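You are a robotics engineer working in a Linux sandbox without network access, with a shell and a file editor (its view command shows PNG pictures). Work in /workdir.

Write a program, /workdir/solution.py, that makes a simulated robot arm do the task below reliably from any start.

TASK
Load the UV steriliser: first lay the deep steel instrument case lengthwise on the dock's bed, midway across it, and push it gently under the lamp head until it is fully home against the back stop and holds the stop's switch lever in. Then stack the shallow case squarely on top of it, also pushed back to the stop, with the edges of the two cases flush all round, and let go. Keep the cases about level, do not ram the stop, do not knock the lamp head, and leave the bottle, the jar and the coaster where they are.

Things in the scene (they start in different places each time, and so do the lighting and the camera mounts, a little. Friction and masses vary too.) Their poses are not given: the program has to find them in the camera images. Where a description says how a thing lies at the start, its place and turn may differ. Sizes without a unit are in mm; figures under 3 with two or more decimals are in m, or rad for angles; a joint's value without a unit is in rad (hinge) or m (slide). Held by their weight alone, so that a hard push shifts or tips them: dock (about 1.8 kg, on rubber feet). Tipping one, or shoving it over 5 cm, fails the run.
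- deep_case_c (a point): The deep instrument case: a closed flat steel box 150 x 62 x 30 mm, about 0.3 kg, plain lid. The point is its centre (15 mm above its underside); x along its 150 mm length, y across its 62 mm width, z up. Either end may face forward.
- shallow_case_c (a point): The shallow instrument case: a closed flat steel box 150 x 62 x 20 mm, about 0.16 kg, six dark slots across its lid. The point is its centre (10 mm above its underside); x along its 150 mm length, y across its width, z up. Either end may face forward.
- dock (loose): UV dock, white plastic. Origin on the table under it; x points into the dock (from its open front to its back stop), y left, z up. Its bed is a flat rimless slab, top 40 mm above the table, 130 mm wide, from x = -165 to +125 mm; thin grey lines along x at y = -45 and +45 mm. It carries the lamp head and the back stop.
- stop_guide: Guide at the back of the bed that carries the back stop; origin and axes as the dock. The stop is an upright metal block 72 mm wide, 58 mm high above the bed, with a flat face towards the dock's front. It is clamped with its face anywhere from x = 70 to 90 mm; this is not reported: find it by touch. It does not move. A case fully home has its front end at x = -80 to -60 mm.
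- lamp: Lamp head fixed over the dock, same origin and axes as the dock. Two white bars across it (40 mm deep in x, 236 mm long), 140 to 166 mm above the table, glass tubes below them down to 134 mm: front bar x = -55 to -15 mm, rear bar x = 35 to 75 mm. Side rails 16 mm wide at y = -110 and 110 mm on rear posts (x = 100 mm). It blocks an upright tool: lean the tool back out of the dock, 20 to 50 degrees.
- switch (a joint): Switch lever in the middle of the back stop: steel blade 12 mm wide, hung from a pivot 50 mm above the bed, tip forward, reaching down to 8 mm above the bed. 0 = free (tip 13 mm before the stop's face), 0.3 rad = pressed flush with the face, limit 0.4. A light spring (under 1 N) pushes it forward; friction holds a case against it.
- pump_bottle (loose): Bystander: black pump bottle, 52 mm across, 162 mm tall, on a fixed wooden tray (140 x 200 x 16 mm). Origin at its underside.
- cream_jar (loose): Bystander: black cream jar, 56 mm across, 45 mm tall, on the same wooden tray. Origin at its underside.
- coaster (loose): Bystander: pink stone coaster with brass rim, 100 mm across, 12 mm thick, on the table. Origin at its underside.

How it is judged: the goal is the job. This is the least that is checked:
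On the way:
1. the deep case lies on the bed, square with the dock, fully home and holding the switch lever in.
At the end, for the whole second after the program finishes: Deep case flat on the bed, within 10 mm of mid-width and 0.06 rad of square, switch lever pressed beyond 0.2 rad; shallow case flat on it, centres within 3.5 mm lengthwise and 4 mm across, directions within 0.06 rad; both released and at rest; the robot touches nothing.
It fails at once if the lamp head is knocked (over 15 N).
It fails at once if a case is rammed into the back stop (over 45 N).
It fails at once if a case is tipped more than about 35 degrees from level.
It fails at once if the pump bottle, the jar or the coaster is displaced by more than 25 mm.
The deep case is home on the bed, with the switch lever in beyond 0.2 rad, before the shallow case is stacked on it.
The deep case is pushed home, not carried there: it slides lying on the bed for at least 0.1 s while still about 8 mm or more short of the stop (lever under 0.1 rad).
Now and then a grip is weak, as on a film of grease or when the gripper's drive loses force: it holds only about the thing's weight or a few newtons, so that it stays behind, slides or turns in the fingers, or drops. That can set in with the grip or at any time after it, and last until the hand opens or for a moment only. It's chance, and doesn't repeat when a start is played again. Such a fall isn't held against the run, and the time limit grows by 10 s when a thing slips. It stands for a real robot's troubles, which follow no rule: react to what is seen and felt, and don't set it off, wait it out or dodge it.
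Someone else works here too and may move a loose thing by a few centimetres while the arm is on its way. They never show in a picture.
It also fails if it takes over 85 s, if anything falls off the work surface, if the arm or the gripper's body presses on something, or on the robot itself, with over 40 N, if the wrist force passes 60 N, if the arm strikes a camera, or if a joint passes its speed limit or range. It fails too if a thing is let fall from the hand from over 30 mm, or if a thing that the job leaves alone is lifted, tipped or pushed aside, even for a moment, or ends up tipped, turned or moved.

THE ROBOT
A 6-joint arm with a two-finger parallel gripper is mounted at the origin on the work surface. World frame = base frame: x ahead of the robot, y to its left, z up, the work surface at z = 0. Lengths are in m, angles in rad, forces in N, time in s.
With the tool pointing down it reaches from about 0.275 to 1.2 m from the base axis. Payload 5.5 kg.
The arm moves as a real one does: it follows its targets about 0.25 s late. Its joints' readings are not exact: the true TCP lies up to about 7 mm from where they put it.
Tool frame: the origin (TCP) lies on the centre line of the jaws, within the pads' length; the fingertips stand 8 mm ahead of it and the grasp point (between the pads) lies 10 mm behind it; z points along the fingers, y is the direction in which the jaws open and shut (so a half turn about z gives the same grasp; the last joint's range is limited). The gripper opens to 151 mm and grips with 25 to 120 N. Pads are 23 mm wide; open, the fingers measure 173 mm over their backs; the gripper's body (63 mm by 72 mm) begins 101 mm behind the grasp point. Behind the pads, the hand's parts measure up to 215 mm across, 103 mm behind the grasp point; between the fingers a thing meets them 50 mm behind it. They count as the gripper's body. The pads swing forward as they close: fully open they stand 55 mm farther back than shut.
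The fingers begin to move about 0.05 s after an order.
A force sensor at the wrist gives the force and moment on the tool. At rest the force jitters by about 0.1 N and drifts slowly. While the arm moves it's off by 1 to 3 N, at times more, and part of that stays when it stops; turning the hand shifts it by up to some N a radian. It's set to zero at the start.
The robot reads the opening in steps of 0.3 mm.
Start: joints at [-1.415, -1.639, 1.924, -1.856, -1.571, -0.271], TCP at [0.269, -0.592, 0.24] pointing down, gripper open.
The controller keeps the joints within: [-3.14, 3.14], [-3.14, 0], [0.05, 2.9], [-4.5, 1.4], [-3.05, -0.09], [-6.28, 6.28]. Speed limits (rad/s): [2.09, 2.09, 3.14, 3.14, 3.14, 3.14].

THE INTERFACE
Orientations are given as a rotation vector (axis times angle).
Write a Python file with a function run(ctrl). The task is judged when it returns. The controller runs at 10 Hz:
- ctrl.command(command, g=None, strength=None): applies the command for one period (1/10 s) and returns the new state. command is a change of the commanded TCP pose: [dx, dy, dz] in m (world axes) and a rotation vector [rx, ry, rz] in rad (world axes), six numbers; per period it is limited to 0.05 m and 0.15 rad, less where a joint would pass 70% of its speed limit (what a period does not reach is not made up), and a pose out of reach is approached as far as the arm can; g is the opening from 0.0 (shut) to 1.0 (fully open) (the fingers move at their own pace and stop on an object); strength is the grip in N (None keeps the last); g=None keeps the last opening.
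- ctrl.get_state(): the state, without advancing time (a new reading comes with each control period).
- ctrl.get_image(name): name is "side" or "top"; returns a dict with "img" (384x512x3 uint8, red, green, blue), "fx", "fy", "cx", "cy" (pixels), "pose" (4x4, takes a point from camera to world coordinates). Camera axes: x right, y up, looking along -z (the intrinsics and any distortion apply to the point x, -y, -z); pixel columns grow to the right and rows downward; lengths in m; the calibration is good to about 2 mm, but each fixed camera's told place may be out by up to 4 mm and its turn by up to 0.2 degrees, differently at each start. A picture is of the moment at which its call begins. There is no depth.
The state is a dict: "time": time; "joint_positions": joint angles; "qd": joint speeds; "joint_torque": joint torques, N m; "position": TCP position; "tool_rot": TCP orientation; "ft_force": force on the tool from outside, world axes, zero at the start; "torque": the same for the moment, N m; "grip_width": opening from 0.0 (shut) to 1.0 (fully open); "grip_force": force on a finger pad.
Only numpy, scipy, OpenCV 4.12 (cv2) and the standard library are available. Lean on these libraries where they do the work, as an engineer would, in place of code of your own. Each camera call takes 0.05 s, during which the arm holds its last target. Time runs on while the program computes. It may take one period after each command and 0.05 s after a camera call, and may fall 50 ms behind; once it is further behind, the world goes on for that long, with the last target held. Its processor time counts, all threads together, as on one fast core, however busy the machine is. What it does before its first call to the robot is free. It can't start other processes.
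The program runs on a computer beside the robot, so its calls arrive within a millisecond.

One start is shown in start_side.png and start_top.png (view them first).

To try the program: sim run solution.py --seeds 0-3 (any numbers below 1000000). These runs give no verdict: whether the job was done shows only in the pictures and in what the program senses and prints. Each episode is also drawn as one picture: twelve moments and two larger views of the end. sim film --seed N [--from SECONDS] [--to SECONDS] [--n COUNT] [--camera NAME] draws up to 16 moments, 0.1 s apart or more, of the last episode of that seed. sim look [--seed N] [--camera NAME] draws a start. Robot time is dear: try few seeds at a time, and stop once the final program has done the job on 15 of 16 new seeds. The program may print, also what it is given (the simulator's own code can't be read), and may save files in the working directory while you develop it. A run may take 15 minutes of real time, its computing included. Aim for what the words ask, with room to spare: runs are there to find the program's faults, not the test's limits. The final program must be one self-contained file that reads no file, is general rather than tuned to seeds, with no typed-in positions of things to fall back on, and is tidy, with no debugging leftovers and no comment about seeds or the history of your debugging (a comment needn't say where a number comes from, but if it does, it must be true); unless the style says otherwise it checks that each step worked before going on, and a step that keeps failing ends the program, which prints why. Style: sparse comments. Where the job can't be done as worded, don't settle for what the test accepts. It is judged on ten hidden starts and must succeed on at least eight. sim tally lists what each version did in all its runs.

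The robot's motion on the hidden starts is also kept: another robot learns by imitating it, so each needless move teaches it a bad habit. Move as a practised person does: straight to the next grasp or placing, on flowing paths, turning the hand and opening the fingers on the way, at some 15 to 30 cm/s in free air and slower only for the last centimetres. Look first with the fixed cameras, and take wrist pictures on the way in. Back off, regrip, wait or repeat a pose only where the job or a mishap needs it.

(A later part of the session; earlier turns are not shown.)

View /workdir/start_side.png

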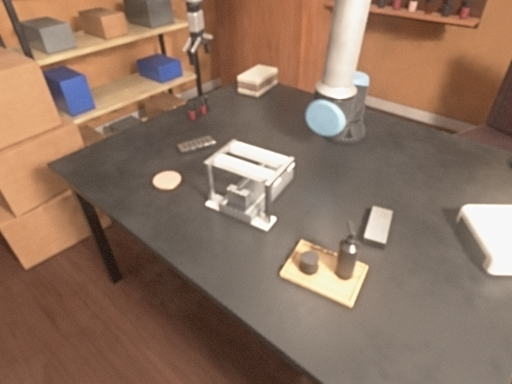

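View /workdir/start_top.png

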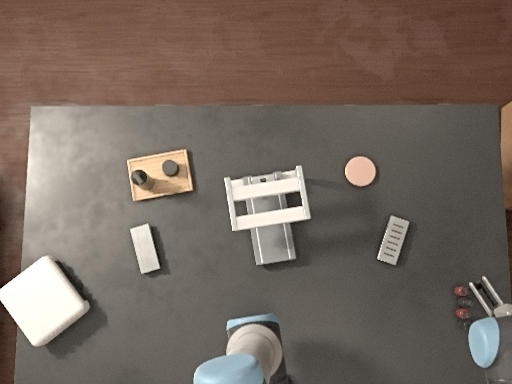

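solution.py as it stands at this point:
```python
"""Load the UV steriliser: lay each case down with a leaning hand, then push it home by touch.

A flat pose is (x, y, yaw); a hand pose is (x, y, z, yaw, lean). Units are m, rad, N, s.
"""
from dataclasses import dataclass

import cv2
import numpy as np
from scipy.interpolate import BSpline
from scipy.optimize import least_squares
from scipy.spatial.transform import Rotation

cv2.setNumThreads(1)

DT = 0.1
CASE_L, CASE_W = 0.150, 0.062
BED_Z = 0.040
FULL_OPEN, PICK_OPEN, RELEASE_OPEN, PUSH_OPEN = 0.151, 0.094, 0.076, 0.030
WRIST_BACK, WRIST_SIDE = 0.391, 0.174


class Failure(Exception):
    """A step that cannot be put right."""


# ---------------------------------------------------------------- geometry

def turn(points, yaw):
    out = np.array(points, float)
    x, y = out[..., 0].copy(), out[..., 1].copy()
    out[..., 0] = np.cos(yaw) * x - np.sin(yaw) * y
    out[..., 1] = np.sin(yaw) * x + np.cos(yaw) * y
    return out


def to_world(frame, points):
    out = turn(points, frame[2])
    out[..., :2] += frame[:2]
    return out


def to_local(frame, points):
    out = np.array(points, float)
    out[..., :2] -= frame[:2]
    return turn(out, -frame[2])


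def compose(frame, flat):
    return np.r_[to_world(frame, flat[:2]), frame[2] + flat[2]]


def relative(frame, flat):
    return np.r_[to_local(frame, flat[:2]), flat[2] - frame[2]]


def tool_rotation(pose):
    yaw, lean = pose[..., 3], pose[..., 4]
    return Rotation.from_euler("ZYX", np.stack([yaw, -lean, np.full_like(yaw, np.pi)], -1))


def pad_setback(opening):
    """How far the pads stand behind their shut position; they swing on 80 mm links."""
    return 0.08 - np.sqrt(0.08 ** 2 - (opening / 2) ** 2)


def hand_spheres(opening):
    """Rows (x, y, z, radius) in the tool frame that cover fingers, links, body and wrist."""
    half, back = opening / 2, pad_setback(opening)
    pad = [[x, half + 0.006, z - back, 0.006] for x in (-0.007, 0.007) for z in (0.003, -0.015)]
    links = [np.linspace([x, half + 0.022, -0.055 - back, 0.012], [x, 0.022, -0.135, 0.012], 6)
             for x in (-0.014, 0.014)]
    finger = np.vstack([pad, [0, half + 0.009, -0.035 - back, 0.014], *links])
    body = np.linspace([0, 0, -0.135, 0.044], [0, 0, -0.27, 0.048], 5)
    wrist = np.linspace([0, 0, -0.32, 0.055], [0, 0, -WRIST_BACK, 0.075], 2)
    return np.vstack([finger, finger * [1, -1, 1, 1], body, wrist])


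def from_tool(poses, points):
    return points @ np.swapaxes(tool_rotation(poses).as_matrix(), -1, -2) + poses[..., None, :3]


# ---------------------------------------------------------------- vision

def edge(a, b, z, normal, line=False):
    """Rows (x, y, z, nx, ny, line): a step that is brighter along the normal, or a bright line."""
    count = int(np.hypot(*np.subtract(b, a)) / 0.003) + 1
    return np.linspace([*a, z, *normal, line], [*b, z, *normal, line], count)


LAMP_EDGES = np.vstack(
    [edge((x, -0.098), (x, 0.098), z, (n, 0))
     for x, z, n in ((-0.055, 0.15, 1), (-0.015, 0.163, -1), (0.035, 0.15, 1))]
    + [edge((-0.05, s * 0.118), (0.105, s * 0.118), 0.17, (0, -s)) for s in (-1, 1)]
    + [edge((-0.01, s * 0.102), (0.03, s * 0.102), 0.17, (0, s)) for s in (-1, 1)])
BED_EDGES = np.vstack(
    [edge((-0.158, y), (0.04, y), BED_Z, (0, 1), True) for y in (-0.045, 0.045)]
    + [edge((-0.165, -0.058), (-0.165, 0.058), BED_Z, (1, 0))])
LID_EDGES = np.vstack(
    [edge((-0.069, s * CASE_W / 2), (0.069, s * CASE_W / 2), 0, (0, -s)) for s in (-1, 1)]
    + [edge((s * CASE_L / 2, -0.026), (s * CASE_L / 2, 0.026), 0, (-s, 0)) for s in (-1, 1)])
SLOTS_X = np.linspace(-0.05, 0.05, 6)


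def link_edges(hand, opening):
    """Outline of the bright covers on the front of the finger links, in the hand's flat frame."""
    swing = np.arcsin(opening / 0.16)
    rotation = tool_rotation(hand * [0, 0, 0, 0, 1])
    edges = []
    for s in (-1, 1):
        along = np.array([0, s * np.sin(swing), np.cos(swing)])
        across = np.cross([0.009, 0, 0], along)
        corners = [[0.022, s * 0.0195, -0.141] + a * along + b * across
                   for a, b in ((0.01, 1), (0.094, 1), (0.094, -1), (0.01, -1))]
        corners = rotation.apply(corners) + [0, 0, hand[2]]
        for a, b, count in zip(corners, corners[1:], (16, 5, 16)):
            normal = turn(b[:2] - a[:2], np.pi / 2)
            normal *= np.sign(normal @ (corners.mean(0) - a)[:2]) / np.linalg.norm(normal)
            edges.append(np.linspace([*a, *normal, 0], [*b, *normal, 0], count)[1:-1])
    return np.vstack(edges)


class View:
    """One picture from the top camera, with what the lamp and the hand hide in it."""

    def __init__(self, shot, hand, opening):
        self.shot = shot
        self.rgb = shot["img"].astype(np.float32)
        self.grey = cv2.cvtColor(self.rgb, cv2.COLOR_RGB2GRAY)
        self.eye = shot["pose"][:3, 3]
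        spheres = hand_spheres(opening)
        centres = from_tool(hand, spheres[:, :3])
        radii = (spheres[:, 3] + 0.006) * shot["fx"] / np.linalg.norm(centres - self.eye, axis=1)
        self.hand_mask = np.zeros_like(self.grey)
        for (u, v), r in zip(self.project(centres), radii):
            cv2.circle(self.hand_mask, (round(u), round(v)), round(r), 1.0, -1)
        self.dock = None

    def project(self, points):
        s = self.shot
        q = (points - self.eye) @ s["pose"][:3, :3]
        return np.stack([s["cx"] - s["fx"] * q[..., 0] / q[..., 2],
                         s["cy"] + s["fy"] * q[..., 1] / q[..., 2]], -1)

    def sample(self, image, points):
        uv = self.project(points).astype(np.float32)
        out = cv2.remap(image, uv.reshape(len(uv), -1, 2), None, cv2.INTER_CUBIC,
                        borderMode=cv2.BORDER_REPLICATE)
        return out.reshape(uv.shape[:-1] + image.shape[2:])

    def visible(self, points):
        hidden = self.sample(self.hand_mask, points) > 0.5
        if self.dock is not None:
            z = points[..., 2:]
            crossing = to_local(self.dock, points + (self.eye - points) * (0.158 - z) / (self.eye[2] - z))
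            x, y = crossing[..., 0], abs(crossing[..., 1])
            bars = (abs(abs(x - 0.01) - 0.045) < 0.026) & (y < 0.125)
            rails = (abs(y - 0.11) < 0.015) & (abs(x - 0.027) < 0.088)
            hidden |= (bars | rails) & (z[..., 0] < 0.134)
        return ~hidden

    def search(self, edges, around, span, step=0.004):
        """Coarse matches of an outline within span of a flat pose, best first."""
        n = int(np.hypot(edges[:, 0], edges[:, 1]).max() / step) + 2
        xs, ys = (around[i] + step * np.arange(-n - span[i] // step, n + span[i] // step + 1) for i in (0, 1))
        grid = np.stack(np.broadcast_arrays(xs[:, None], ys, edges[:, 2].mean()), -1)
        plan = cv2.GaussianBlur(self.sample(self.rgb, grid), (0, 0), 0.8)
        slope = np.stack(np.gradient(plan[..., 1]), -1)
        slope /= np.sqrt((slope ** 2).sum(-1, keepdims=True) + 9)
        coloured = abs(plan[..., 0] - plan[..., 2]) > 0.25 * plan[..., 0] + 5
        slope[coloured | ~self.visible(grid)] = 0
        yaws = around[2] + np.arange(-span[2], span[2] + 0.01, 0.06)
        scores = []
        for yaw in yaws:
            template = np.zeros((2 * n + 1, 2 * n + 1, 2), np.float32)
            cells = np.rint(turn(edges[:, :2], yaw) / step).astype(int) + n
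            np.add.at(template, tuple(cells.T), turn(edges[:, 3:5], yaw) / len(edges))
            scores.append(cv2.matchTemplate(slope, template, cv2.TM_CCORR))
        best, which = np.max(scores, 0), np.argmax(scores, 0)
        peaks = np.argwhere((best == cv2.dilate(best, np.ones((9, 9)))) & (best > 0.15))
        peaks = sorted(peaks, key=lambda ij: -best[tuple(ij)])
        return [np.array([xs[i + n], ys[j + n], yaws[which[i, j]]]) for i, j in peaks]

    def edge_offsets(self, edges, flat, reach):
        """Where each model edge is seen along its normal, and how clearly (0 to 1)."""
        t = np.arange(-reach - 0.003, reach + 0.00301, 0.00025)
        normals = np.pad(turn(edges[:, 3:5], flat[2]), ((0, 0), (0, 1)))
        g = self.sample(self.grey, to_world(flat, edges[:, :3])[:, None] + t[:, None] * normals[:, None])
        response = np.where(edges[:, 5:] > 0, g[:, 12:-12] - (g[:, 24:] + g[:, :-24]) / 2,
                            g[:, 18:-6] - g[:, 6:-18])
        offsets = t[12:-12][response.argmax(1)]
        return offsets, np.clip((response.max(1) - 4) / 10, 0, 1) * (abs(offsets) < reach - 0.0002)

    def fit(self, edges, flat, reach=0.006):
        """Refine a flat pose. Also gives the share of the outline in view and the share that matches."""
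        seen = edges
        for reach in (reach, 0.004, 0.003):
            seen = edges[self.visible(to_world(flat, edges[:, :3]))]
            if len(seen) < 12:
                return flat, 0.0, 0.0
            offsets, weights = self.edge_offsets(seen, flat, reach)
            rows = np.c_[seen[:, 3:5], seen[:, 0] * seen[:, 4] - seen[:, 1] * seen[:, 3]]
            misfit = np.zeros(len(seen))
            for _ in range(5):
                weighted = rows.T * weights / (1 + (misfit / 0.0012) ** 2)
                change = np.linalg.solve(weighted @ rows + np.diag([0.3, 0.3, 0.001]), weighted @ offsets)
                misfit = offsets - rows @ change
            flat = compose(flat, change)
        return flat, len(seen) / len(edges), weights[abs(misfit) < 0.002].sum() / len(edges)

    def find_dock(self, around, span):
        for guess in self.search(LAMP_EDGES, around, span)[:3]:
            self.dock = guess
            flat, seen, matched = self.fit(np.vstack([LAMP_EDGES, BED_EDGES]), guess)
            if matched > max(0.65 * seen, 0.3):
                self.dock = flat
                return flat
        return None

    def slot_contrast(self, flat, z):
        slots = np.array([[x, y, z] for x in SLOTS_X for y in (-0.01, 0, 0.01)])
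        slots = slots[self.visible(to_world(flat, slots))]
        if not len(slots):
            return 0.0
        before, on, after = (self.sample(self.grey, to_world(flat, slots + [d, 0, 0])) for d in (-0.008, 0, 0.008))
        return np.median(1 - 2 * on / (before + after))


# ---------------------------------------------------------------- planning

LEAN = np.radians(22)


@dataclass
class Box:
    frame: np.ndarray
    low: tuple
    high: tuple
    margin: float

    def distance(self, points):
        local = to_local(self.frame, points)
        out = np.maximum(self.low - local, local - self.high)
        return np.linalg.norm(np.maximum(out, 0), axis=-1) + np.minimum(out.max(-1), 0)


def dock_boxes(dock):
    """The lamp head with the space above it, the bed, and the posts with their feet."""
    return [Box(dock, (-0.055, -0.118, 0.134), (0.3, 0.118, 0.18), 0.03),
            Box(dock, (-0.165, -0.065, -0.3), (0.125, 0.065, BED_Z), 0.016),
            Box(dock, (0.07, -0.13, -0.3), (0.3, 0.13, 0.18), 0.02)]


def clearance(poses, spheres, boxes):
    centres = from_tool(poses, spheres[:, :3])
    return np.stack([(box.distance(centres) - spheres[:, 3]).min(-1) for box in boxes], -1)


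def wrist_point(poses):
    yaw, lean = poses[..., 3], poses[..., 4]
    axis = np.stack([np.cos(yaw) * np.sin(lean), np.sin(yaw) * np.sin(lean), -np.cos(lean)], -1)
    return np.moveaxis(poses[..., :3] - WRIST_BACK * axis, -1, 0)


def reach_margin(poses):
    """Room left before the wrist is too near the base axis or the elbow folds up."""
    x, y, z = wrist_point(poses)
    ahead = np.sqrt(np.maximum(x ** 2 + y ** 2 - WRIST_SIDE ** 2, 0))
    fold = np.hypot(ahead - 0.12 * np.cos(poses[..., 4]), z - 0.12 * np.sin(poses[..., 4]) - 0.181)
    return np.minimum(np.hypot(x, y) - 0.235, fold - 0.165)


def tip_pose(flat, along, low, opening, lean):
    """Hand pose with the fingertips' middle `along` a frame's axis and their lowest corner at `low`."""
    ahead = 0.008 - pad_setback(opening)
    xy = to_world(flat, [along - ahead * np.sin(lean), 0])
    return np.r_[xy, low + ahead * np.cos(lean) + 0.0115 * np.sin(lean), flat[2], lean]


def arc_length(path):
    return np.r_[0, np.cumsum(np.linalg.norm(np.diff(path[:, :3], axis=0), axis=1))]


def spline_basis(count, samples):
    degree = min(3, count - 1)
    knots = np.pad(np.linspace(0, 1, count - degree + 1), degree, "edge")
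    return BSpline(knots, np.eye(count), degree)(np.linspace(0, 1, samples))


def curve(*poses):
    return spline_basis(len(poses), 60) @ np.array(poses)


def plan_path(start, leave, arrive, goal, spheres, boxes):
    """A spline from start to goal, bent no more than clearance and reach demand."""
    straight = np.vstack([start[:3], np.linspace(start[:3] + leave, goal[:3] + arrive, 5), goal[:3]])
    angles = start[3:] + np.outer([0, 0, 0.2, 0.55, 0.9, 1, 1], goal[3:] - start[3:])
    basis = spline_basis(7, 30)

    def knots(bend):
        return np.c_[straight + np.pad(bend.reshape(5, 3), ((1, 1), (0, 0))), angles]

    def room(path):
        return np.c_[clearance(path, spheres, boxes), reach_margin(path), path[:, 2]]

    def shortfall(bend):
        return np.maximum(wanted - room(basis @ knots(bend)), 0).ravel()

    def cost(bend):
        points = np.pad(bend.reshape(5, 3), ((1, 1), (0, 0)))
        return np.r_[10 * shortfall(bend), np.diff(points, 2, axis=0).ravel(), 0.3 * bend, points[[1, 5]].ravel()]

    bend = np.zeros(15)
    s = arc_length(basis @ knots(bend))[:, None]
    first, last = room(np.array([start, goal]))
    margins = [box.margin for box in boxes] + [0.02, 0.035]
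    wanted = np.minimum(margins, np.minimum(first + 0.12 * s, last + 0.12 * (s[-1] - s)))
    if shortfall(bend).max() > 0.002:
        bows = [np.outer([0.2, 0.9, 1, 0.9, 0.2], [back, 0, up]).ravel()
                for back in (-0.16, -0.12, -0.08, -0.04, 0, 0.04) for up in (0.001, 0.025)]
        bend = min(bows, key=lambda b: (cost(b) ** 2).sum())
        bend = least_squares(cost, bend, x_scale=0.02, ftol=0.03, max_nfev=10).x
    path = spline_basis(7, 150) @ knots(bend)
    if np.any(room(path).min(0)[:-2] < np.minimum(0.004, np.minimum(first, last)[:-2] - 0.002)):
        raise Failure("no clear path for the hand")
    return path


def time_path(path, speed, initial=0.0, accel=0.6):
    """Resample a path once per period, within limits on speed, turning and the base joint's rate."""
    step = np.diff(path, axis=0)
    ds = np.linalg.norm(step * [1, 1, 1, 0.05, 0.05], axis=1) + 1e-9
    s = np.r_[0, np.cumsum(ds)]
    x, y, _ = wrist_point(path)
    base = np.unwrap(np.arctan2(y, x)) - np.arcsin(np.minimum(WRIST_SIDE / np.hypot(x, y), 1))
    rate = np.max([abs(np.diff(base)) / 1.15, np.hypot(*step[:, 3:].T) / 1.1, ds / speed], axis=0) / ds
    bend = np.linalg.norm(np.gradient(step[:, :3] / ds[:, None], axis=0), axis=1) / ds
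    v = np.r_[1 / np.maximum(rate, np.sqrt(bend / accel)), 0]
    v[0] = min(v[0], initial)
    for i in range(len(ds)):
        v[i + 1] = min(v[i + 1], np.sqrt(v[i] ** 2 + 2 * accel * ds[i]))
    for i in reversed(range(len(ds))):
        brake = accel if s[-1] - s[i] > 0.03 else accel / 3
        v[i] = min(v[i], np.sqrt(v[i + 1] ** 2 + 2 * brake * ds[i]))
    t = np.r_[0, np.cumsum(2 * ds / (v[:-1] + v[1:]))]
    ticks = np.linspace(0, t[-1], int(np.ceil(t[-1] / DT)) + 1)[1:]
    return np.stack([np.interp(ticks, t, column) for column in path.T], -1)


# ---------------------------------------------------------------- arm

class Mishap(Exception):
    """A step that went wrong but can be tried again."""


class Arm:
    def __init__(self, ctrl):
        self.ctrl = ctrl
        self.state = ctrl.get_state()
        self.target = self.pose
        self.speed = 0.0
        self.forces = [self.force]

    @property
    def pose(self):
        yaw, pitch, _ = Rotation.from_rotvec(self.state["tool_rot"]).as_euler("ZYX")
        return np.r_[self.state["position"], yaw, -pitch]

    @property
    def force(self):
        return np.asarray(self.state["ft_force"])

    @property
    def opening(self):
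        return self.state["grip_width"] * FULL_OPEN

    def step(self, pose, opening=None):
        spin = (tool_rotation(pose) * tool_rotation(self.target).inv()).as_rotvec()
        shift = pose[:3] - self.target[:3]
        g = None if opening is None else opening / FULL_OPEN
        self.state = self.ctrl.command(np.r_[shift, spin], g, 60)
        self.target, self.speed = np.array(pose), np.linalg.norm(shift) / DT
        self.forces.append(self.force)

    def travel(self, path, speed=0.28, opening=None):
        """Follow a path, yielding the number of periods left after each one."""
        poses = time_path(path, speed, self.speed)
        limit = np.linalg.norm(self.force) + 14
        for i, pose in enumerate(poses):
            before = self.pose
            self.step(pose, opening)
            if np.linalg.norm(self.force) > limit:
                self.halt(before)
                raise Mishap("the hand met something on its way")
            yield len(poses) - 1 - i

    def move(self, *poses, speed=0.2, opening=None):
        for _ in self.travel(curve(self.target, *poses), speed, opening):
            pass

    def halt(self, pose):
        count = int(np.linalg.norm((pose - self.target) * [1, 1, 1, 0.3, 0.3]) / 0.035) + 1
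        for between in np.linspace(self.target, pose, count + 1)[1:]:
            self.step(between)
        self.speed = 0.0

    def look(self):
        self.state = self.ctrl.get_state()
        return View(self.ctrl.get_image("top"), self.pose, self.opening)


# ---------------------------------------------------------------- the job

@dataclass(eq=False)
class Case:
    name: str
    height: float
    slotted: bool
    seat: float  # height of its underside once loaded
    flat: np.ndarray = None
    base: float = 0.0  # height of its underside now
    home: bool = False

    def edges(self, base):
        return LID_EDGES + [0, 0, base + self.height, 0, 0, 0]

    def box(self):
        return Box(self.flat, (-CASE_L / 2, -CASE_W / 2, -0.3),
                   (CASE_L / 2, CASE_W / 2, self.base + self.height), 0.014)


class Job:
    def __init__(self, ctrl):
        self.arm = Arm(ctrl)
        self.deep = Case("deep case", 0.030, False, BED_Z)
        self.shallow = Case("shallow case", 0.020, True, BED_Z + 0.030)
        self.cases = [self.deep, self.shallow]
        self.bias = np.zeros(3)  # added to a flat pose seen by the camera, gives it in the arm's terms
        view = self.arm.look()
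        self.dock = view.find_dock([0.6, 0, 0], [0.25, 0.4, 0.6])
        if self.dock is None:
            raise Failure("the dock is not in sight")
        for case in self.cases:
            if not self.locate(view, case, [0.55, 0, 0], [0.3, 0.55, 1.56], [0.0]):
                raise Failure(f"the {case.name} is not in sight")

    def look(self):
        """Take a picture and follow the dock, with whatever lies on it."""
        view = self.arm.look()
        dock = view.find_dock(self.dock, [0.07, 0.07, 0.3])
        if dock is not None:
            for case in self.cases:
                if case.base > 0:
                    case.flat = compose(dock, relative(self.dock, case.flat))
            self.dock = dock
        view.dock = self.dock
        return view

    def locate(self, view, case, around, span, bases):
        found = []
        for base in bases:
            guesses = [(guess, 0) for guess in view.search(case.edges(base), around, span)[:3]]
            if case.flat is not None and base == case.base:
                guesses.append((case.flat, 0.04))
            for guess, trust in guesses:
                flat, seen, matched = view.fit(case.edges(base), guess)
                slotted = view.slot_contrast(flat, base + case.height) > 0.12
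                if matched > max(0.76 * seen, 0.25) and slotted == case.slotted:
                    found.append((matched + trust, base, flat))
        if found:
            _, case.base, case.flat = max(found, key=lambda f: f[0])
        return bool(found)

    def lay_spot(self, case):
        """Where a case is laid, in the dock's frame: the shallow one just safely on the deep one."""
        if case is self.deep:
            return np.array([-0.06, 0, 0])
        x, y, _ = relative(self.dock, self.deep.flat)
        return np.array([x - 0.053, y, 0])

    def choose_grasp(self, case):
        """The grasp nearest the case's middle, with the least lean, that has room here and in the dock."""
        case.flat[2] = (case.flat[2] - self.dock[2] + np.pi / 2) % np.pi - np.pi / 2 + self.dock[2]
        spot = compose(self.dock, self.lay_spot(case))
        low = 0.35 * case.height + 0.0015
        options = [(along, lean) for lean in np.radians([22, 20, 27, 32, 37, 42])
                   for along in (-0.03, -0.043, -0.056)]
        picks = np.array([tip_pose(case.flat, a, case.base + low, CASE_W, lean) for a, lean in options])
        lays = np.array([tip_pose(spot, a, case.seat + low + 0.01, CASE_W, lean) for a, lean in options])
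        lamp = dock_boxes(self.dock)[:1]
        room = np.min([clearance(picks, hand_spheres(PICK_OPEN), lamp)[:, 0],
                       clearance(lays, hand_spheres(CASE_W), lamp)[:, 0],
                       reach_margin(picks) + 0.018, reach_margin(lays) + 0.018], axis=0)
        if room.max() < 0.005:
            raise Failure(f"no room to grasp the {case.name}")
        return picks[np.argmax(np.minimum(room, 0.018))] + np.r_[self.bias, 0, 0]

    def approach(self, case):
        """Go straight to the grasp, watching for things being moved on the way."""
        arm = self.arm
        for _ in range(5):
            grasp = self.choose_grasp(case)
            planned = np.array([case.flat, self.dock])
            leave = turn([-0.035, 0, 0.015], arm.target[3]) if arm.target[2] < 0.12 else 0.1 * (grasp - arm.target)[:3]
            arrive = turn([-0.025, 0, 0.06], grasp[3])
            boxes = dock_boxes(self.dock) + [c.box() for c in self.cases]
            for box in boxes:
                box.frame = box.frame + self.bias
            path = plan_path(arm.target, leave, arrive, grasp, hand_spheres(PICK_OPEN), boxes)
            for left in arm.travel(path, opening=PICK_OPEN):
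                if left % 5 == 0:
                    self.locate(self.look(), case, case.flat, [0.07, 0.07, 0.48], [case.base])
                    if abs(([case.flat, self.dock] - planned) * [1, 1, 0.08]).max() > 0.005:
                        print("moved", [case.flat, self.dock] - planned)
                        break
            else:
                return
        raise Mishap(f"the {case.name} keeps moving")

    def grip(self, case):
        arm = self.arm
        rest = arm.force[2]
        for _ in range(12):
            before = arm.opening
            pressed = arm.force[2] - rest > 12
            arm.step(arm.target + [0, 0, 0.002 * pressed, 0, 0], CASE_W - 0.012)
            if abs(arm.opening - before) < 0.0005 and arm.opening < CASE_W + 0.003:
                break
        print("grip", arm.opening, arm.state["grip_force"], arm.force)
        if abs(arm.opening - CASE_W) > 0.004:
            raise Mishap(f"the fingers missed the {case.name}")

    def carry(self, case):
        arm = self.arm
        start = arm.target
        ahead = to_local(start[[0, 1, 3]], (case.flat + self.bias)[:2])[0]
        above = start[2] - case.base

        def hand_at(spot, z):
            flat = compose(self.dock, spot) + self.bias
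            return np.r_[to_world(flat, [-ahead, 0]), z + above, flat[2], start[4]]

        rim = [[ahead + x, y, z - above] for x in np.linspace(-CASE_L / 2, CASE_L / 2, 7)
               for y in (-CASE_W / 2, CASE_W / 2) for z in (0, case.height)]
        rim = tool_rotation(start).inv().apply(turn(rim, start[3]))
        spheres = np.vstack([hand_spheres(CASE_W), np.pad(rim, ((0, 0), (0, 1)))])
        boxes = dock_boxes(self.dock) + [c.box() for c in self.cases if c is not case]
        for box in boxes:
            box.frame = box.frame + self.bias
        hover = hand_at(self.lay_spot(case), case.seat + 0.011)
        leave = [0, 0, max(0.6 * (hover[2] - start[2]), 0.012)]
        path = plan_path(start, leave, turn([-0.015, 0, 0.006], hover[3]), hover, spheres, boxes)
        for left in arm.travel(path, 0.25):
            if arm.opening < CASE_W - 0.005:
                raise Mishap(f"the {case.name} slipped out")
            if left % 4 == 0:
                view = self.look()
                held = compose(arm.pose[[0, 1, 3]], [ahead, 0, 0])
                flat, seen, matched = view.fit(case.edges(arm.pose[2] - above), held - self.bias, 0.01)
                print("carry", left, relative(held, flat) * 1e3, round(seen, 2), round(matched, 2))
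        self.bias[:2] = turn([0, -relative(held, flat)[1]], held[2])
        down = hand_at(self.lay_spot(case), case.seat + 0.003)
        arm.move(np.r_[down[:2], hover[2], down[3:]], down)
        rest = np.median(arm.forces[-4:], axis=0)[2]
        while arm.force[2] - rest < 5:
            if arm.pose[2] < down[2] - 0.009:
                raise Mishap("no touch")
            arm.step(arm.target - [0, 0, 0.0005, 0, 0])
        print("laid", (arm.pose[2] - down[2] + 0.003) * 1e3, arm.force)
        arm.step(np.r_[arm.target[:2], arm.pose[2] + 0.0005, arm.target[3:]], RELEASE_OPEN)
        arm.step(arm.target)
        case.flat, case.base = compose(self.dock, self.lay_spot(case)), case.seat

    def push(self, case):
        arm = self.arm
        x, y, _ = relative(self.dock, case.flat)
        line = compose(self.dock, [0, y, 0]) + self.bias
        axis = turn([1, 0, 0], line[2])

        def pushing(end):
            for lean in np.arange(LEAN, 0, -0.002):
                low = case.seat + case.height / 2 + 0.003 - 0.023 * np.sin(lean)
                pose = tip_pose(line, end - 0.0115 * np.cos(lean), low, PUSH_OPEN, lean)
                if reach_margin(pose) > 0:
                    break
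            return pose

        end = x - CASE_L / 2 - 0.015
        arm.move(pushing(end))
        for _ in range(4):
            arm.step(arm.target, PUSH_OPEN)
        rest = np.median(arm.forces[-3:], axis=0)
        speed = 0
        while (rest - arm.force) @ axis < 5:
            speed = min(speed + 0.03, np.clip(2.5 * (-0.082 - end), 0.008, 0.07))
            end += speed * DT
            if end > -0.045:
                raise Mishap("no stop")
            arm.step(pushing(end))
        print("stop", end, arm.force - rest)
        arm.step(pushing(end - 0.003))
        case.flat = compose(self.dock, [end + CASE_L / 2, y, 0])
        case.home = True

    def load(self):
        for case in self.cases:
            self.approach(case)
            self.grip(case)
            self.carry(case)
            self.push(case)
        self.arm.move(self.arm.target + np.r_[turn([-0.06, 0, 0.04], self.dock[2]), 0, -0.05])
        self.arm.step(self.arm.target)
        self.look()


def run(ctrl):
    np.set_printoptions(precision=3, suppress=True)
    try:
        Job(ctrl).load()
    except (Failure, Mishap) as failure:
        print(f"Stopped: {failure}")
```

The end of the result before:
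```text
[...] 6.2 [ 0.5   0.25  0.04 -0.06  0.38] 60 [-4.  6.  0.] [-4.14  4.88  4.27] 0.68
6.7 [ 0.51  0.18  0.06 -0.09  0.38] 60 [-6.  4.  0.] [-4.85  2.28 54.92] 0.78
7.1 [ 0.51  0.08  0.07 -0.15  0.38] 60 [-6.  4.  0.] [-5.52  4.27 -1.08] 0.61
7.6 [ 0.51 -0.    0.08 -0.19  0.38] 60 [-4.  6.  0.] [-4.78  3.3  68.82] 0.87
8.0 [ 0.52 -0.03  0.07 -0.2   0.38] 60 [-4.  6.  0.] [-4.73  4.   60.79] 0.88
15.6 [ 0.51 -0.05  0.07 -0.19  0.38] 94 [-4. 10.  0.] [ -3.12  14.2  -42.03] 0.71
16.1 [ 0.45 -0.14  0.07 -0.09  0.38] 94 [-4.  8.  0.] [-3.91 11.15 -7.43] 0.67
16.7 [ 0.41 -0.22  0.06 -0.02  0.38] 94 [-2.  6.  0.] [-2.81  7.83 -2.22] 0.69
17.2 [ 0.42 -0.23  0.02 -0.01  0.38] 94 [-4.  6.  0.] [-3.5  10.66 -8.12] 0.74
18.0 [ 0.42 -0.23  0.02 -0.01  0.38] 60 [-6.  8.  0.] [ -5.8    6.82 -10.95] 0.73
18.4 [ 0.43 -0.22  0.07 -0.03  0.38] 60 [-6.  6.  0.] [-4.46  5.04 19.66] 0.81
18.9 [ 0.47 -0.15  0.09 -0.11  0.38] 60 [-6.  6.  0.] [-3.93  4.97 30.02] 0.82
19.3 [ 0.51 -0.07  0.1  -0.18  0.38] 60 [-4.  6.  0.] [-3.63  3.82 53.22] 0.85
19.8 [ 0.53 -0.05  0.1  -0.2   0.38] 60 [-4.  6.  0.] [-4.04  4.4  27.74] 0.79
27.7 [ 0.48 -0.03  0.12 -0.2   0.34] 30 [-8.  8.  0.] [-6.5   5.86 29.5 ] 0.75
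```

```bash
cd /workdir; python3 - <<'E'
s=open('p1.py').read()
s=s.replace("[[0.022, s * 0.0195","[[0.019, s * 0.0195")
s=s.replace('''        self.shot = shot
''','''        self.shot, self.hand, self.opening = shot, hand, opening
''')
s=s.replace('''        hidden = self.sample(self.hand_mask, points) > 0.5
''','''        hidden = self.sample(self.hand_mask, points) > 0.5
''')
s=s.replace('''    def slot_contrast''','''    def hand_bias(self):
        """Where the joints put the hand less where the camera sees it, or None if it is unclear."""
        bare = copy(self)
        bare.hand_mask = np.zeros_like(self.grey)
        edges, told = link_edges(self.hand, self.opening), self.hand[[0, 1, 3]]
        for guess in bare.search(edges, told, [0.018, 0.018, 0], 0.002)[:1]:
            if bare.fit(edges, guess, 0.004)[2] > 0.6:
                return told - guess
        return None

    def slot_contrast''')
s=s.replace("from dataclasses","from copy import copy\nfrom dataclasses")
s=s.replace('''    """A step that cannot be put right."""
''','''    """A step that cannot be put right."""


class Mishap(Exception):
    """A step that went wrong but can be tried again."""
''')
s=s.replace("        seen = edges\n        for reach in (reach,","        for reach in (first_reach,").replace("def fit(self, edges, flat, reach=0.006)","def fit(self, edges, flat, first_reach=0.006)")
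open('p1.py','w').write(s)
s=open('p2.py').read()
s=s.replace("[0, 0, 0.2, 0.55, 0.9, 1, 1]","[0, 0, 0.25, 0.65, 1, 1, 1]").replace("BED_Z), 0.016)","BED_Z), 0.015)")
s=s[:s.index("class Mishap")]+'''class Arm:
    def __init__(self, ctrl):
        self.ctrl = ctrl
        self.state = ctrl.get_state()
        self.target = self.pose
        self.speed = 0.0
        self.trim = np.zeros(5)  # correction that is blended into the path being followed
        self.forces = [self.force]

    @property
    def pose(self):
        yaw, pitch, _ = Rotation.from_rotvec(self.state["tool_rot"]).as_euler("ZYX")
        return np.r_[self.state["position"], yaw, -pitch]

    @property
    def force(self):
        return np.asarray(self.state["ft_force"])

    @property
    def steady_force(self):
        return np.median(self.forces[-4:], axis=0)

    @property
    def torque(self):
        """Moment at the wrist about the hand's heading, its level cross axis and the vertical."""
        return turn(self.state["torque"], -self.pose[3])

    @property
    def opening(self):
        return self.state["grip_width"] * FULL_OPEN

    def look(self):
        self.state = self.ctrl.get_state()
        return View(self.ctrl.get_image("top"), self.pose, self.opening)

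    def step(self, pose, opening=None):
        spin = (tool_rotation(pose) * tool_rotation(self.target).inv()).as_rotvec()
        shift = pose[:3] - self.target[:3]
        g = None if opening is None else opening / FULL_OPEN
        self.state = self.ctrl.command(np.r_[shift, spin], g, GRIP_FORCE)
        self.target, self.speed = np.array(pose), np.linalg.norm(shift) / DT
        self.forces.append(self.force)

    def halt(self, pose):
        count = int(np.linalg.norm((pose - self.target) * [1, 1, 1, 0.25, 0.25]) / 0.028) + 1
        for between in np.linspace(self.target, pose, count + 1)[1:]:
            self.step(between)
        self.speed = 0.0

    def travel(self, path, speed=0.28, opening=None):
        """Follow a path, yielding the number of periods left after each one."""
        poses = time_path(path, speed, self.speed)
        limit = np.linalg.norm(self.force) + 12
        self.trim, applied = np.zeros(5), np.zeros(5)
        for i, pose in enumerate(poses):
            before = self.pose
            applied += (self.trim - applied) / min(2, len(poses) - i)
            self.step(pose + applied, opening)
            if np.linalg.norm(self.force) > limit:
                self.halt(before)
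                raise Mishap("the hand met something on its way")
            yield len(poses) - 1 - i

    def follow(self, path, speed=0.2, opening=None):
        for _ in self.travel(path, speed, opening):
            pass

    def move(self, *poses, speed=0.2, opening=None):
        self.follow(curve(self.target, *poses), speed, opening)

    def set_down(self, lowest):
        """Creep down until the load rests on something, then let go."""
        rest = self.steady_force[2]
        while self.force[2] - rest < 5 and self.pose[2] > lowest:
            self.step(self.target - 0.0005 * UP)
        self.step(np.r_[self.target[:2], self.pose[2] + 0.0005, self.target[3:]], RELEASE_OPEN)
        self.step(self.target)
'''
s=s.replace("LEAN = np.radians(22)\n\n\n","")
open('p2.py','w').write(s)
s=open('p1.py').read()
s=s.replace("WRIST_BACK, WRIST_SIDE = 0.391, 0.174\n","""GRIP_FORCE = 60
LEAN = np.radians(22)
WRIST_BACK, WRIST_SIDE = 0.391, 0.174
UP = np.array([0, 0, 1.0, 0, 0])
""")
open('p1.py','w').write(s)
E
cat > p3.py <<'E'


# ---------------------------------------------------------------- the job

TABLE_AREA = [0.55, 0, 0], [0.3, 0.55, 1.56]


@dataclass(eq=False)
class Case:
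    name: str
    height: float
    slotted: bool
    seat: float  # height of its underside once loaded
    leeway: float  # sideways error that is accepted
    flat: np.ndarray = None
    base: float = 0.0  # height of its underside now
    home: bool = False

    def edges(self, base):
        return LID_EDGES + [0, 0, base + self.height, 0, 0, 0]

    def box(self):
        return Box(self.flat, (-CASE_L / 2, -CASE_W / 2, -0.3),
                   (CASE_L / 2, CASE_W / 2, self.base + self.height), 0.014)


@dataclass
class Hold:
    """How a case sits in the fingers, and where the hand has been with it."""
    ahead: float
    above: float  # of the TCP over the case's underside
    idle_torque: float
    trail: list
    twist: float = 0.0

    def case_flat(self, hand):
        return compose(hand[[0, 1, 3]] + [0, 0, self.twist], [self.ahead, 0, 0])

    def hand_pose(self, flat, base):
        return np.r_[to_world(flat, [-self.ahead, 0]), base + self.above, flat[2] - self.twist, self.trail[0][4]]

    def spheres(self, case):
        rim = [[self.ahead + x, y, z - self.above] for x in np.linspace(-CASE_L / 2, CASE_L / 2, 7)
               for y in (-CASE_W / 2, CASE_W / 2) for z in (0, case.height)]
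        rim = tool_rotation(self.trail[0] * [0, 0, 0, 0, 1]).inv().apply(rim)
        return np.vstack([hand_spheres(CASE_W), np.pad(rim, ((0, 0), (0, 1)))])


class Job:
    def __init__(self, ctrl):
        self.arm = Arm(ctrl)
        self.deep = Case("deep case", 0.030, False, BED_Z, 0.007)
        self.shallow = Case("shallow case", 0.020, True, BED_Z + 0.030, 0.0032)
        self.cases = [self.deep, self.shallow]
        self.bias = np.zeros(3)  # added to a flat pose seen by the camera, gives it in the arm's terms
        self.hand_sightings = []
        self.hold = None
        self.home_end = None  # dock x of the deep case's front end, found by touch
        view = self.arm.look()
        self.dock = view.find_dock([0.6, 0, 0], [0.25, 0.4, 0.6])
        if self.dock is None:
            raise Failure("the dock is not in sight")
        guesses = view.search(self.deep.edges(0), *TABLE_AREA)[:6]
        for case in self.cases:
            if not self.locate(view, case, guesses):
                raise Failure(f"the {case.name} is not in sight")

    # ---- seeing

    def look(self):
        """Take a picture and follow the dock, with whatever lies on it."""
        view = self.arm.look()
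        dock = view.find_dock(self.dock, [0.07, 0.07, 0.3])
        if dock is not None:
            if abs((dock - self.dock) * [1, 1, 0.1]).max() < 0.0012:
                dock = self.dock + 0.3 * (dock - self.dock)
            else:  #DBG
                print("dock jump", self.arm.state["time"], (dock - self.dock) * 1e3)  #DBG
            for case in self.cases:
                if case.base > 0:
                    case.flat = compose(dock, relative(self.dock, case.flat))
            self.dock = dock
        else:  #DBG
            print("dock unseen", self.arm.state["time"])  #DBG
        view.dock = self.dock
        return view

    def support(self, case, flat):
        """Height of what lies under a case's middle."""
        under = [dock_boxes(self.dock)[1]] + ([self.deep.box()] if case is self.shallow else [])
        return max([0.0] + [box.high[2] for box in under if box.distance(np.r_[flat[:2], 0]) < 0])

    def locate(self, view, case, guesses=None):
        """Update a case's pose from the best of the guesses, by default those near its last place."""
        if guesses is None:
            guesses = [case.flat] + view.search(case.edges(case.base), case.flat, [0.07, 0.07, 0.54])[:3]
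        found = []
        for guess in guesses:
            base = self.support(case, guess)
            flat, seen, matched = view.fit(case.edges(base), guess)
            slotted = view.slot_contrast(flat, base + case.height) > 0.12
            if matched > max(0.76 * seen, 0.25) and slotted == case.slotted:
                flat[2] -= np.pi * np.round((flat[2] - self.dock[2]) / np.pi)
                found.append((2 * matched - seen + 0.08 * (guess is case.flat), base, flat))
        if found:
            _, case.base, case.flat = max(found, key=lambda f: f[0])
        return bool(found)

    def lay_spot(self, case):
        """Where a case is laid, in the dock's frame: the shallow one with its middle well over the deep one."""
        if case is self.deep:
            return np.array([-0.06, 0, 0])
        x, y, _ = relative(self.dock, self.deep.flat)
        return np.array([x - 0.053, y, 0])

    def in_line(self, case, askew=0.045):
        _, y, yaw = relative(self.dock, case.flat) - self.lay_spot(case)
        return case.base == case.seat and abs(y) < case.leeway and abs(yaw) < askew

    def check_home(self, view, case):
        """Confirm by sight what the push felt."""
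        felt = case.flat
        if not self.locate(view, case):
            _, seen, matched = view.fit(case.edges(case.base), felt)
            print("home faint", case.name, seen, matched)  #DBG
            case.home = matched > 0.35 * seen
        else:
            x, y, _ = relative(felt, case.flat)
            print("home", case.name, relative(self.dock, case.flat) * 1e3, "vs felt", np.array([x, y]) * 1e3)  #DBG
            case.home = self.in_line(case) and abs(x) < 0.009
            if case.home and abs(y) < 0.003:
                case.flat = (felt + case.flat) / 2
        if not case.home:
            raise Mishap(f"the {case.name} is not lying squarely home")

    # ---- picking

    def obstacles(self, carried=None):
        boxes = dock_boxes(self.dock) + [case.box() for case in self.cases if case is not carried]
        return [replace(box, frame=box.frame + self.bias) for box in boxes]

    def path_to(self, goal, arrive, opening):
        start = self.arm.target
        if self.arm.speed > 0.1 or start[2] > 0.15:
            leave = 0.1 * (goal - start)[:3] * [1, 1, 0.5]
        else:
            leave = turn([-0.035, 0, max(0.015, 0.06 - start[2])], start[3])
        return plan_path(start, leave, turn(arrive, goal[3]), goal, hand_spheres(opening), self.obstacles())

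    def choose_grasp(self, case):
        """The grasp nearest the case's middle, with the least lean, that has room here and in the dock."""
        spot = compose(self.dock, self.lay_spot(case))
        low = 0.35 * case.height + 0.0015
        options = [(along, lean) for lean in np.radians([22, 20, 27, 32, 37, 42])
                   for along in (-0.03, -0.043, -0.056)]
        picks = np.array([tip_pose(case.flat, a, case.base + low, CASE_W, lean) for a, lean in options])
        lays = np.array([tip_pose(spot, a, case.seat + low + 0.01, CASE_W, lean) for a, lean in options])
        lamp = dock_boxes(self.dock)[:1]
        room = np.min([clearance(picks, hand_spheres(PICK_OPEN), lamp)[:, 0],
                       clearance(lays, hand_spheres(CASE_W), lamp)[:, 0],
                       reach_margin(picks) + 0.018, reach_margin(lays) + 0.018], axis=0)
        beside = dock_boxes(self.dock)[1:] + [other.box() for other in self.cases if other is not case]
        for opening in (PICK_OPEN, RELEASE_OPEN):
            fits = (room > 0.005) & (clearance(picks, hand_spheres(opening), beside).min(1) > 0.003)
            if fits.any():
                return picks[np.argmax(fits * np.minimum(room, 0.018))], opening
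        raise Failure(f"there is no room to grasp the {case.name}")

    def approach(self, case):
        """Go straight to the grasp, watching for things being moved on the way."""
        arm = self.arm
        for _ in range(5):
            grasp, opening = self.choose_grasp(case)
            planned, bias = np.array([case.flat, self.dock]), self.bias
            on_case = relative(case.flat, grasp[[0, 1, 3]])
            path = self.path_to(grasp + np.r_[bias, 0, 0], [-0.025, 0, 0.06], opening)
            for left in arm.travel(path, opening=opening):
                if left not in (0, 4, 8) and (left < 8 or left % 6):
                    continue
                view = self.look()
                self.locate(view, case)
                if abs(([case.flat, self.dock] - planned) * [1, 1, 0.08]).max() > 0.007:
                    print("moved", arm.state["time"], left, [case.flat, self.dock] - planned)  #DBG
                    break
                if self.deep.home and left == 8:
                    self.check_home(view, self.deep) if case.base < case.seat else None
                elif not self.deep.home and view.hand[4] > 0.28:
                    self.sight_hand(view)
                arm.trim[[0, 1, 3]] = compose(case.flat, on_case) - grasp[[0, 1, 3]] + self.bias - bias
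            else:
                return
        raise Mishap(f"the {case.name} keeps moving")

    def sight_hand(self, view):
        bias = view.hand_bias()
        if bias is not None:
            self.hand_sightings.append(bias)
            self.bias = np.median(self.hand_sightings, axis=0)

    def grip(self, case):
        arm = self.arm
        rest, idle_torque = arm.steady_force[2], arm.torque[1]
        for i in range(12):
            before = arm.opening
            # The pads swing down as they squeeze, so ease up as they touch.
            rise = 0.0015 if arm.force[2] - rest > 20 else 0.0007 * (i == 1)
            arm.step(arm.target + rise * UP, CASE_W - 0.012)
            if abs(arm.opening - before) < 0.0005 and i > 0:
                break
        print("grip %.1f" % arm.state["time"], np.array([arm.opening * 1e3, arm.state["grip_force"]]), arm.force, "bias", self.bias * 1e3)  #DBG
        if abs(arm.opening - CASE_W) > 0.005:
            raise Mishap(f"the fingers missed the {case.name}")
        ahead = relative(arm.target[[0, 1, 3]], case.flat + self.bias)[0]
        self.hold = Hold(ahead, arm.pose[2] - case.base, idle_torque, [arm.target])

    # ---- carrying and laying

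    def sight_load(self, view, case):
        """The held case's pose relative to where it should be, and how much of its outline matches."""
        hold = self.hold
        expected = hold.case_flat(view.hand) - self.bias
        base = view.hand[2] - hold.above
        flat, seen, matched = view.fit(case.edges(base), expected, 0.008)
        error = relative(expected, flat)
        # A case that swings in the fingers looks shorter from above.
        far_end = case.edges(base)[LID_EDGES[:, 3] < 0]
        far_end = far_end[view.visible(to_world(flat, far_end[:, :3]))]
        gone = len(far_end) > 12 and view.edge_offsets(far_end, flat, 0.003)[1].mean() < 0.25
        over_table = abs(relative(self.dock, flat)[1]) > 0.1
        print("   load %.1f" % self.arm.state["time"], (error * 1e3).round(1), round(seen, 2), round(matched, 2), len(far_end), gone, over_table, (self.arm.torque - [0, hold.idle_torque, 0]).round(2))  #DBG
        if over_table and (gone or abs(error[0]) > 0.005 or matched < 0.5 * seen):
            raise Mishap(f"the {case.name} has slipped in the fingers")
        return error, matched

    def carry(self, case):
        """Carry the case to just above its place, measuring on the way how it sits in the fingers."""
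        arm, hold = self.arm, self.hold
        twists, sides = [], []

        def hover():
            return hold.hand_pose(compose(self.dock, self.lay_spot(case)) + self.bias, case.seat + 0.011)

        for _ in range(4):
            goal, planned = hover(), self.dock
            leave = [0, 0, max(0.6 * (goal[2] - arm.target[2]), 0.004)]
            path = plan_path(arm.target, leave, turn([-0.015, 0, 0.004], goal[3]), goal,
                             hold.spheres(case), self.obstacles(case))
            for done, left in enumerate(arm.travel(path, 0.25)):
                hold.trail.append(arm.pose)
                if arm.opening < CASE_W - 0.006:
                    raise Mishap(f"the {case.name} has slipped out of the fingers")
                if done and left % 3:
                    continue
                view = self.look()
                error, matched = self.sight_load(view, case)
                if matched > 0.2:
                    twists.append((hold.twist + error[2], matched ** 4))
                    sighted = to_world(compose(hold.case_flat(view.hand) - self.bias, error), [0.02, 0])
                    hold.twist = np.average([t for t, _ in twists], weights=[w for _, w in twists])
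                    sides.append(-to_local(hold.case_flat(view.hand), sighted)[1])
                    if case is self.deep:
                        along = turn(self.bias, -view.hand[3])[0]
                        self.bias = turn([along, np.median(sides[-3:]), 0], view.hand[3])
                if abs((self.dock - planned) * [1, 1, 0.1]).max() > 0.007:
                    break
                arm.trim = hover() - goal
            else:
                print("carried twist %.3f ahead %.3f" % (hold.twist, hold.ahead), "sides", (np.array(sides) * 1e3).round(1), "bias", turn(self.bias, -self.dock[2]) * 1e3)  #DBG
                return
        raise Mishap("the dock keeps moving")

    def lay(self, case):
        arm, hold = self.arm, self.hold
        spot = compose(self.dock, self.lay_spot(case))
        seated = hold.hand_pose(spot + self.bias, case.seat)
        over = np.r_[seated[:2], arm.target[2], seated[3:]]
        hanging = arm.torque[1] - hold.idle_torque > 0.08
        arm.move(over, seated + 0.003 * UP if hanging else over - 0.0005 * UP, speed=0.03)
        arm.set_down(seated[2] - 0.003)
        print("laid %.1f %.1f" % (arm.state["time"], (arm.pose[2] - seated[2]) * 1e3), hanging)  #DBG
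        self.hold, case.flat, case.base = None, spot, case.seat
        arm.move(self.push_pose(case, self.push_start(case)))

    # ---- pushing

    def push_start(self, case):
        return relative(self.dock, case.flat)[0] - CASE_L / 2 - 0.013

    def push_pose(self, case, end):
        """Both fingertips half way up the case's front face, at dock x = end."""
        line = compose(self.dock, [0, relative(self.dock, case.flat)[1], 0]) + self.bias
        for lean in np.arange(LEAN, 0, -0.002):
            low = case.seat + case.height / 2 + 0.003 - 0.023 * np.sin(lean)
            pose = tip_pose(line, end - 0.0115 * np.cos(lean), low, PUSH_OPEN, lean)
            if reach_margin(pose) > 0:
                break
        return pose

    def check_laid(self, case):
        dock, seen = self.dock, copy(case)
        view = self.look()
        if abs(self.dock - dock)[:2].max() > 0.002:
            raise Mishap("the dock has moved")
        if self.locate(view, seen):
            print("laid at", relative(case.flat, seen.flat) * 1e3)  #DBG
            if np.any(abs(relative(case.flat, seen.flat)) > [0.012, 0.007, 0.12]):
                raise Mishap(f"the {case.name} is not where it was laid")

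    def push(self, case):
        arm = self.arm
        for _ in range(3):
            arm.step(arm.target, PUSH_OPEN)
        self.check_laid(case)
        if arm.opening > CASE_W - 0.006:
            raise Mishap(f"the fingers have caught the {case.name}")
        first, last = (-0.082, -0.05) if case is self.deep else (self.home_end - 0.004, self.home_end + 0.004)
        end, speed = self.push_start(case), 0.0
        rest, axis = arm.steady_force, turn([1, 0, 0], self.dock[2])
        while end < last and (rest - arm.force) @ axis < (4 if speed < 0.02 else 9):
            speed = min(speed + 0.025, np.clip(2.5 * (first - end), 0.008, 0.05))
            end += speed * DT
            arm.step(self.push_pose(case, end))
        print("stop %.1f %.1f" % (arm.state["time"], end * 1e3), arm.force - rest)  #DBG
        arm.step(self.push_pose(case, end - 0.4 * speed))
        case.flat = compose(self.dock, [end - 0.25 * speed + CASE_L / 2, relative(self.dock, case.flat)[1], 0])
        if not first - (0.008 if case is self.deep else 0) < end < last:
            raise Mishap(f"the {case.name} did not meet the stop where it should")
        case.home = True
        if case is self.deep:
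            self.home_end = end

    # ---- the whole

    def withdraw(self, opening=None):
        here = self.arm.target
        back = np.r_[turn([-0.05, 0, 0], here[3]), 0, -0.1]
        self.arm.move(here + 0.6 * back + 0.01 * UP, here + back + max(0.03, 0.08 - here[2]) * UP, opening=opening)

    def put_back(self, case):
        """Lower a badly held case at the nearest clear place that it has passed over."""
        arm, hold = self.arm, self.hold
        places = np.array(hold.trail)
        places[:, 2] = places[0, 2]
        clear = clearance(places, hold.spheres(case), self.obstacles(case)).min(1) > 0.025
        index = max(np.flatnonzero(clear), default=0)
        arm.halt(arm.pose)
        arm.move(*hold.trail[:index:-1], hold.trail[index], places[index] + 0.006 * UP, speed=0.12)
        arm.set_down(places[index, 2])
        case.flat = hold.case_flat(arm.pose) - self.bias

    def recover(self, case):
        """Free the hand and find the case again."""
        arm = self.arm
        with suppress(Mishap):
            if self.hold and arm.opening > CASE_W - 0.006:
                self.put_back(case)
        self.hold = None
        for _ in range(3):
            arm.step(arm.target, RELEASE_OPEN + 0.008)
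        with suppress(Mishap):
            self.withdraw()
        for _ in range(3):
            view = self.look()
            if self.locate(view, case, [case.flat] + view.search(case.edges(0.02), *TABLE_AREA)[:12]):
                print("refound", case.base, relative(self.dock, case.flat))  #DBG
                return
        raise Failure(f"the {case.name} is not to be seen lying flat")

    def load(self, case):
        if self.in_line(case):
            start = self.push_pose(case, self.push_start(case))
            self.arm.follow(self.path_to(start, [-0.02, 0, 0.01], PUSH_OPEN), opening=PUSH_OPEN)
        else:
            self.approach(case)
            self.grip(case)
            self.carry(case)
            self.lay(case)
        self.push(case)

    def run(self):
        for _ in range(5):
            try:
                for case in self.cases:
                    if not case.home:
                        self.load(case)
                self.withdraw()
                self.check_home(self.look(), self.shallow)
                return
            except Mishap as mishap:
                print(f"At {self.arm.state['time']:.1f} s: {mishap}")
                self.recover(self.shallow if self.deep.home else self.deep)
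        raise Failure("too many mishaps")


def run(ctrl):
    try:
        Job(ctrl).run()
        print("Both cases are home.")
    except Failure as failure:
        print(f"Stopped: {failure}")
E
cat > mk.sh <<'E'
cat p1.py p2.py p3.py | grep -v '#DBG' > solution.py; cat p1.py p2.py p3.py wrap.py > dbg.py
E
sh mk.sh; sim run dbg.py --seeds 1-4
```

```text
seed 1: stopped at 0.52 s: the program stopped with an error, or used up its computing time (0.52 s, 0.38 s of it while the program computed)
  peaks (forces smoothed over 0.04 s; joint_speed as a share of its limit): {'wrist_N': 0.04, 'joint_speed': 0.0}
  printed:
    Traceback (most recent call last):
      File "/workdir/dbg.py", line 855, in run
        try:_run(W())
            ~~~~^^^^^
      File "/workdir/dbg.py", line 838, in run
        Job(ctrl).run()
        ~~~~~~~~~~~~~^^
      File "/workdir/dbg.py", line 826, in run
        self.load(case)
        ~~~~~~~~~^^^^^^
      File "/workdir/dbg.py", line 815, in load
        self.approach(case)
        ~~~~~~~~~~~~~^^^^^^
      File "/workdir/dbg.py", line 617, in approach
        path = self.path_to(grasp + np.r_[bias, 0, 0], [-0.025, 0, 0.06], opening)
      File "/workdir/dbg.py", line 589, in path_to
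        return plan_path(start, leave, turn(arrive, goal[3]), goal, hand_spheres(opening), self.obstacles())
                                                                                           ~~~~~~~~~~~~~~^^
      File "/workdir/dbg.py", line 581, in obstacles
        return [replace(box, frame=box.frame + self.bias) for box in boxes]
                ^^^^^^^
    NameError: name 'replace' is not defined
    tag 3596986
seed 2: stopped at 0.52 s: the program stopped with an error, or used up its computing time (0.52 s, 0.37 s of it while the program computed)
  peaks (forces smoothed over 0.04 s; joint_speed as a share of its limit): {'wrist_N': 0.04, 'joint_speed': 0.0}
  printed:
    Traceback (most recent call last):
      File "/workdir/dbg.py", line 855, in run
        try:_run(W())
            ~~~~^^^^^
      File "/workdir/dbg.py", line 838, in run
        Job(ctrl).run()
        ~~~~~~~~~~~~~^^
      File "/workdir/dbg.py", line 826, in run
        self.load(case)
        ~~~~~~~~~^^^^^^
      File "/workdir/dbg.py", line 815, in load
        self.approach(case)
        ~~~~~~~~~~~~~^^^^^^
      File "/workdir/dbg.py", line 617, in approach
        path = self.path_to(grasp + np.r_[bias, 0, 0], [-0.025, 0, 0.06], opening)
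      File "/workdir/dbg.py", line 589, in path_to
        return plan_path(start, leave, turn(arrive, goal[3]), goal, hand_spheres(opening), self.obstacles())
                                                                                           ~~~~~~~~~~~~~~^^
      File "/workdir/dbg.py", line 581, in obstacles
        return [replace(box, frame=box.frame + self.bias) for box in boxes]
                ^^^^^^^
    NameError: name 'replace' is not defined
    tag 3693747
seed 3: stopped at 0.52 s: the program stopped with an error, or used up its computing time (0.52 s, 0.37 s of it while the program computed)
  peaks (forces smoothed over 0.04 s; joint_speed as a share of its limit): {'wrist_N': 0.04, 'joint_speed': 0.0}
  printed:
    Traceback (most recent call last):
      File "/workdir/dbg.py", line 855, in run
        try:_run(W())
            ~~~~^^^^^
      File "/workdir/dbg.py", line 838, in run
        Job(ctrl).run()
        ~~~~~~~~~~~~~^^
      File "/workdir/dbg.py", line 826, in run
        self.load(case)
        ~~~~~~~~~^^^^^^
      File "/workdir/dbg.py", line 815, in load
        self.approach(case)
        ~~~~~~~~~~~~~^^^^^^
      File "/workdir/dbg.py", line 617, in approach
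        path = self.path_to(grasp + np.r_[bias, 0, 0], [-0.025, 0, 0.06], opening)
      File "/workdir/dbg.py", line 589, in path_to
        return plan_path(start, leave, turn(arrive, goal[3]), goal, hand_spheres(opening), self.obstacles())
                                                                                           ~~~~~~~~~~~~~~^^
      File "/workdir/dbg.py", line 581, in obstacles
        return [replace(box, frame=box.frame + self.bias) for box in boxes]
                ^^^^^^^
    NameError: name 'replace' is not defined
    tag 3826371
seed 4: stopped at 0.52 s: the program stopped with an error, or used up its computing time (0.52 s, 0.38 s of it while the program computed)
  peaks (forces smoothed over 0.04 s; joint_speed as a share of its limit): {'wrist_N': 0.04, 'joint_speed': 0.0}
  printed:
    Traceback (most recent call last):
      File "/workdir/dbg.py", line 855, in run
        try:_run(W())
            ~~~~^^^^^
      File "/workdir/dbg.py", line 838, in run
        Job(ctrl).run()
        ~~~~~~~~~~~~~^^
      File "/workdir/dbg.py", line 826, in run
        self.load(case)
        ~~~~~~~~~^^^^^^
      File "/workdir/dbg.py", line 815, in load
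        self.approach(case)
        ~~~~~~~~~~~~~^^^^^^
      File "/workdir/dbg.py", line 617, in approach
        path = self.path_to(grasp + np.r_[bias, 0, 0], [-0.025, 0, 0.06], opening)
      File "/workdir/dbg.py", line 589, in path_to
        return plan_path(start, leave, turn(arrive, goal[3]), goal, hand_spheres(opening), self.obstacles())
                                                                                           ~~~~~~~~~~~~~~^^
      File "/workdir/dbg.py", line 581, in obstacles
        return [replace(box, frame=box.frame + self.bias) for box in boxes]
                ^^^^^^^
    NameError: name 'replace' is not defined
    tag 3603445
4 run
```

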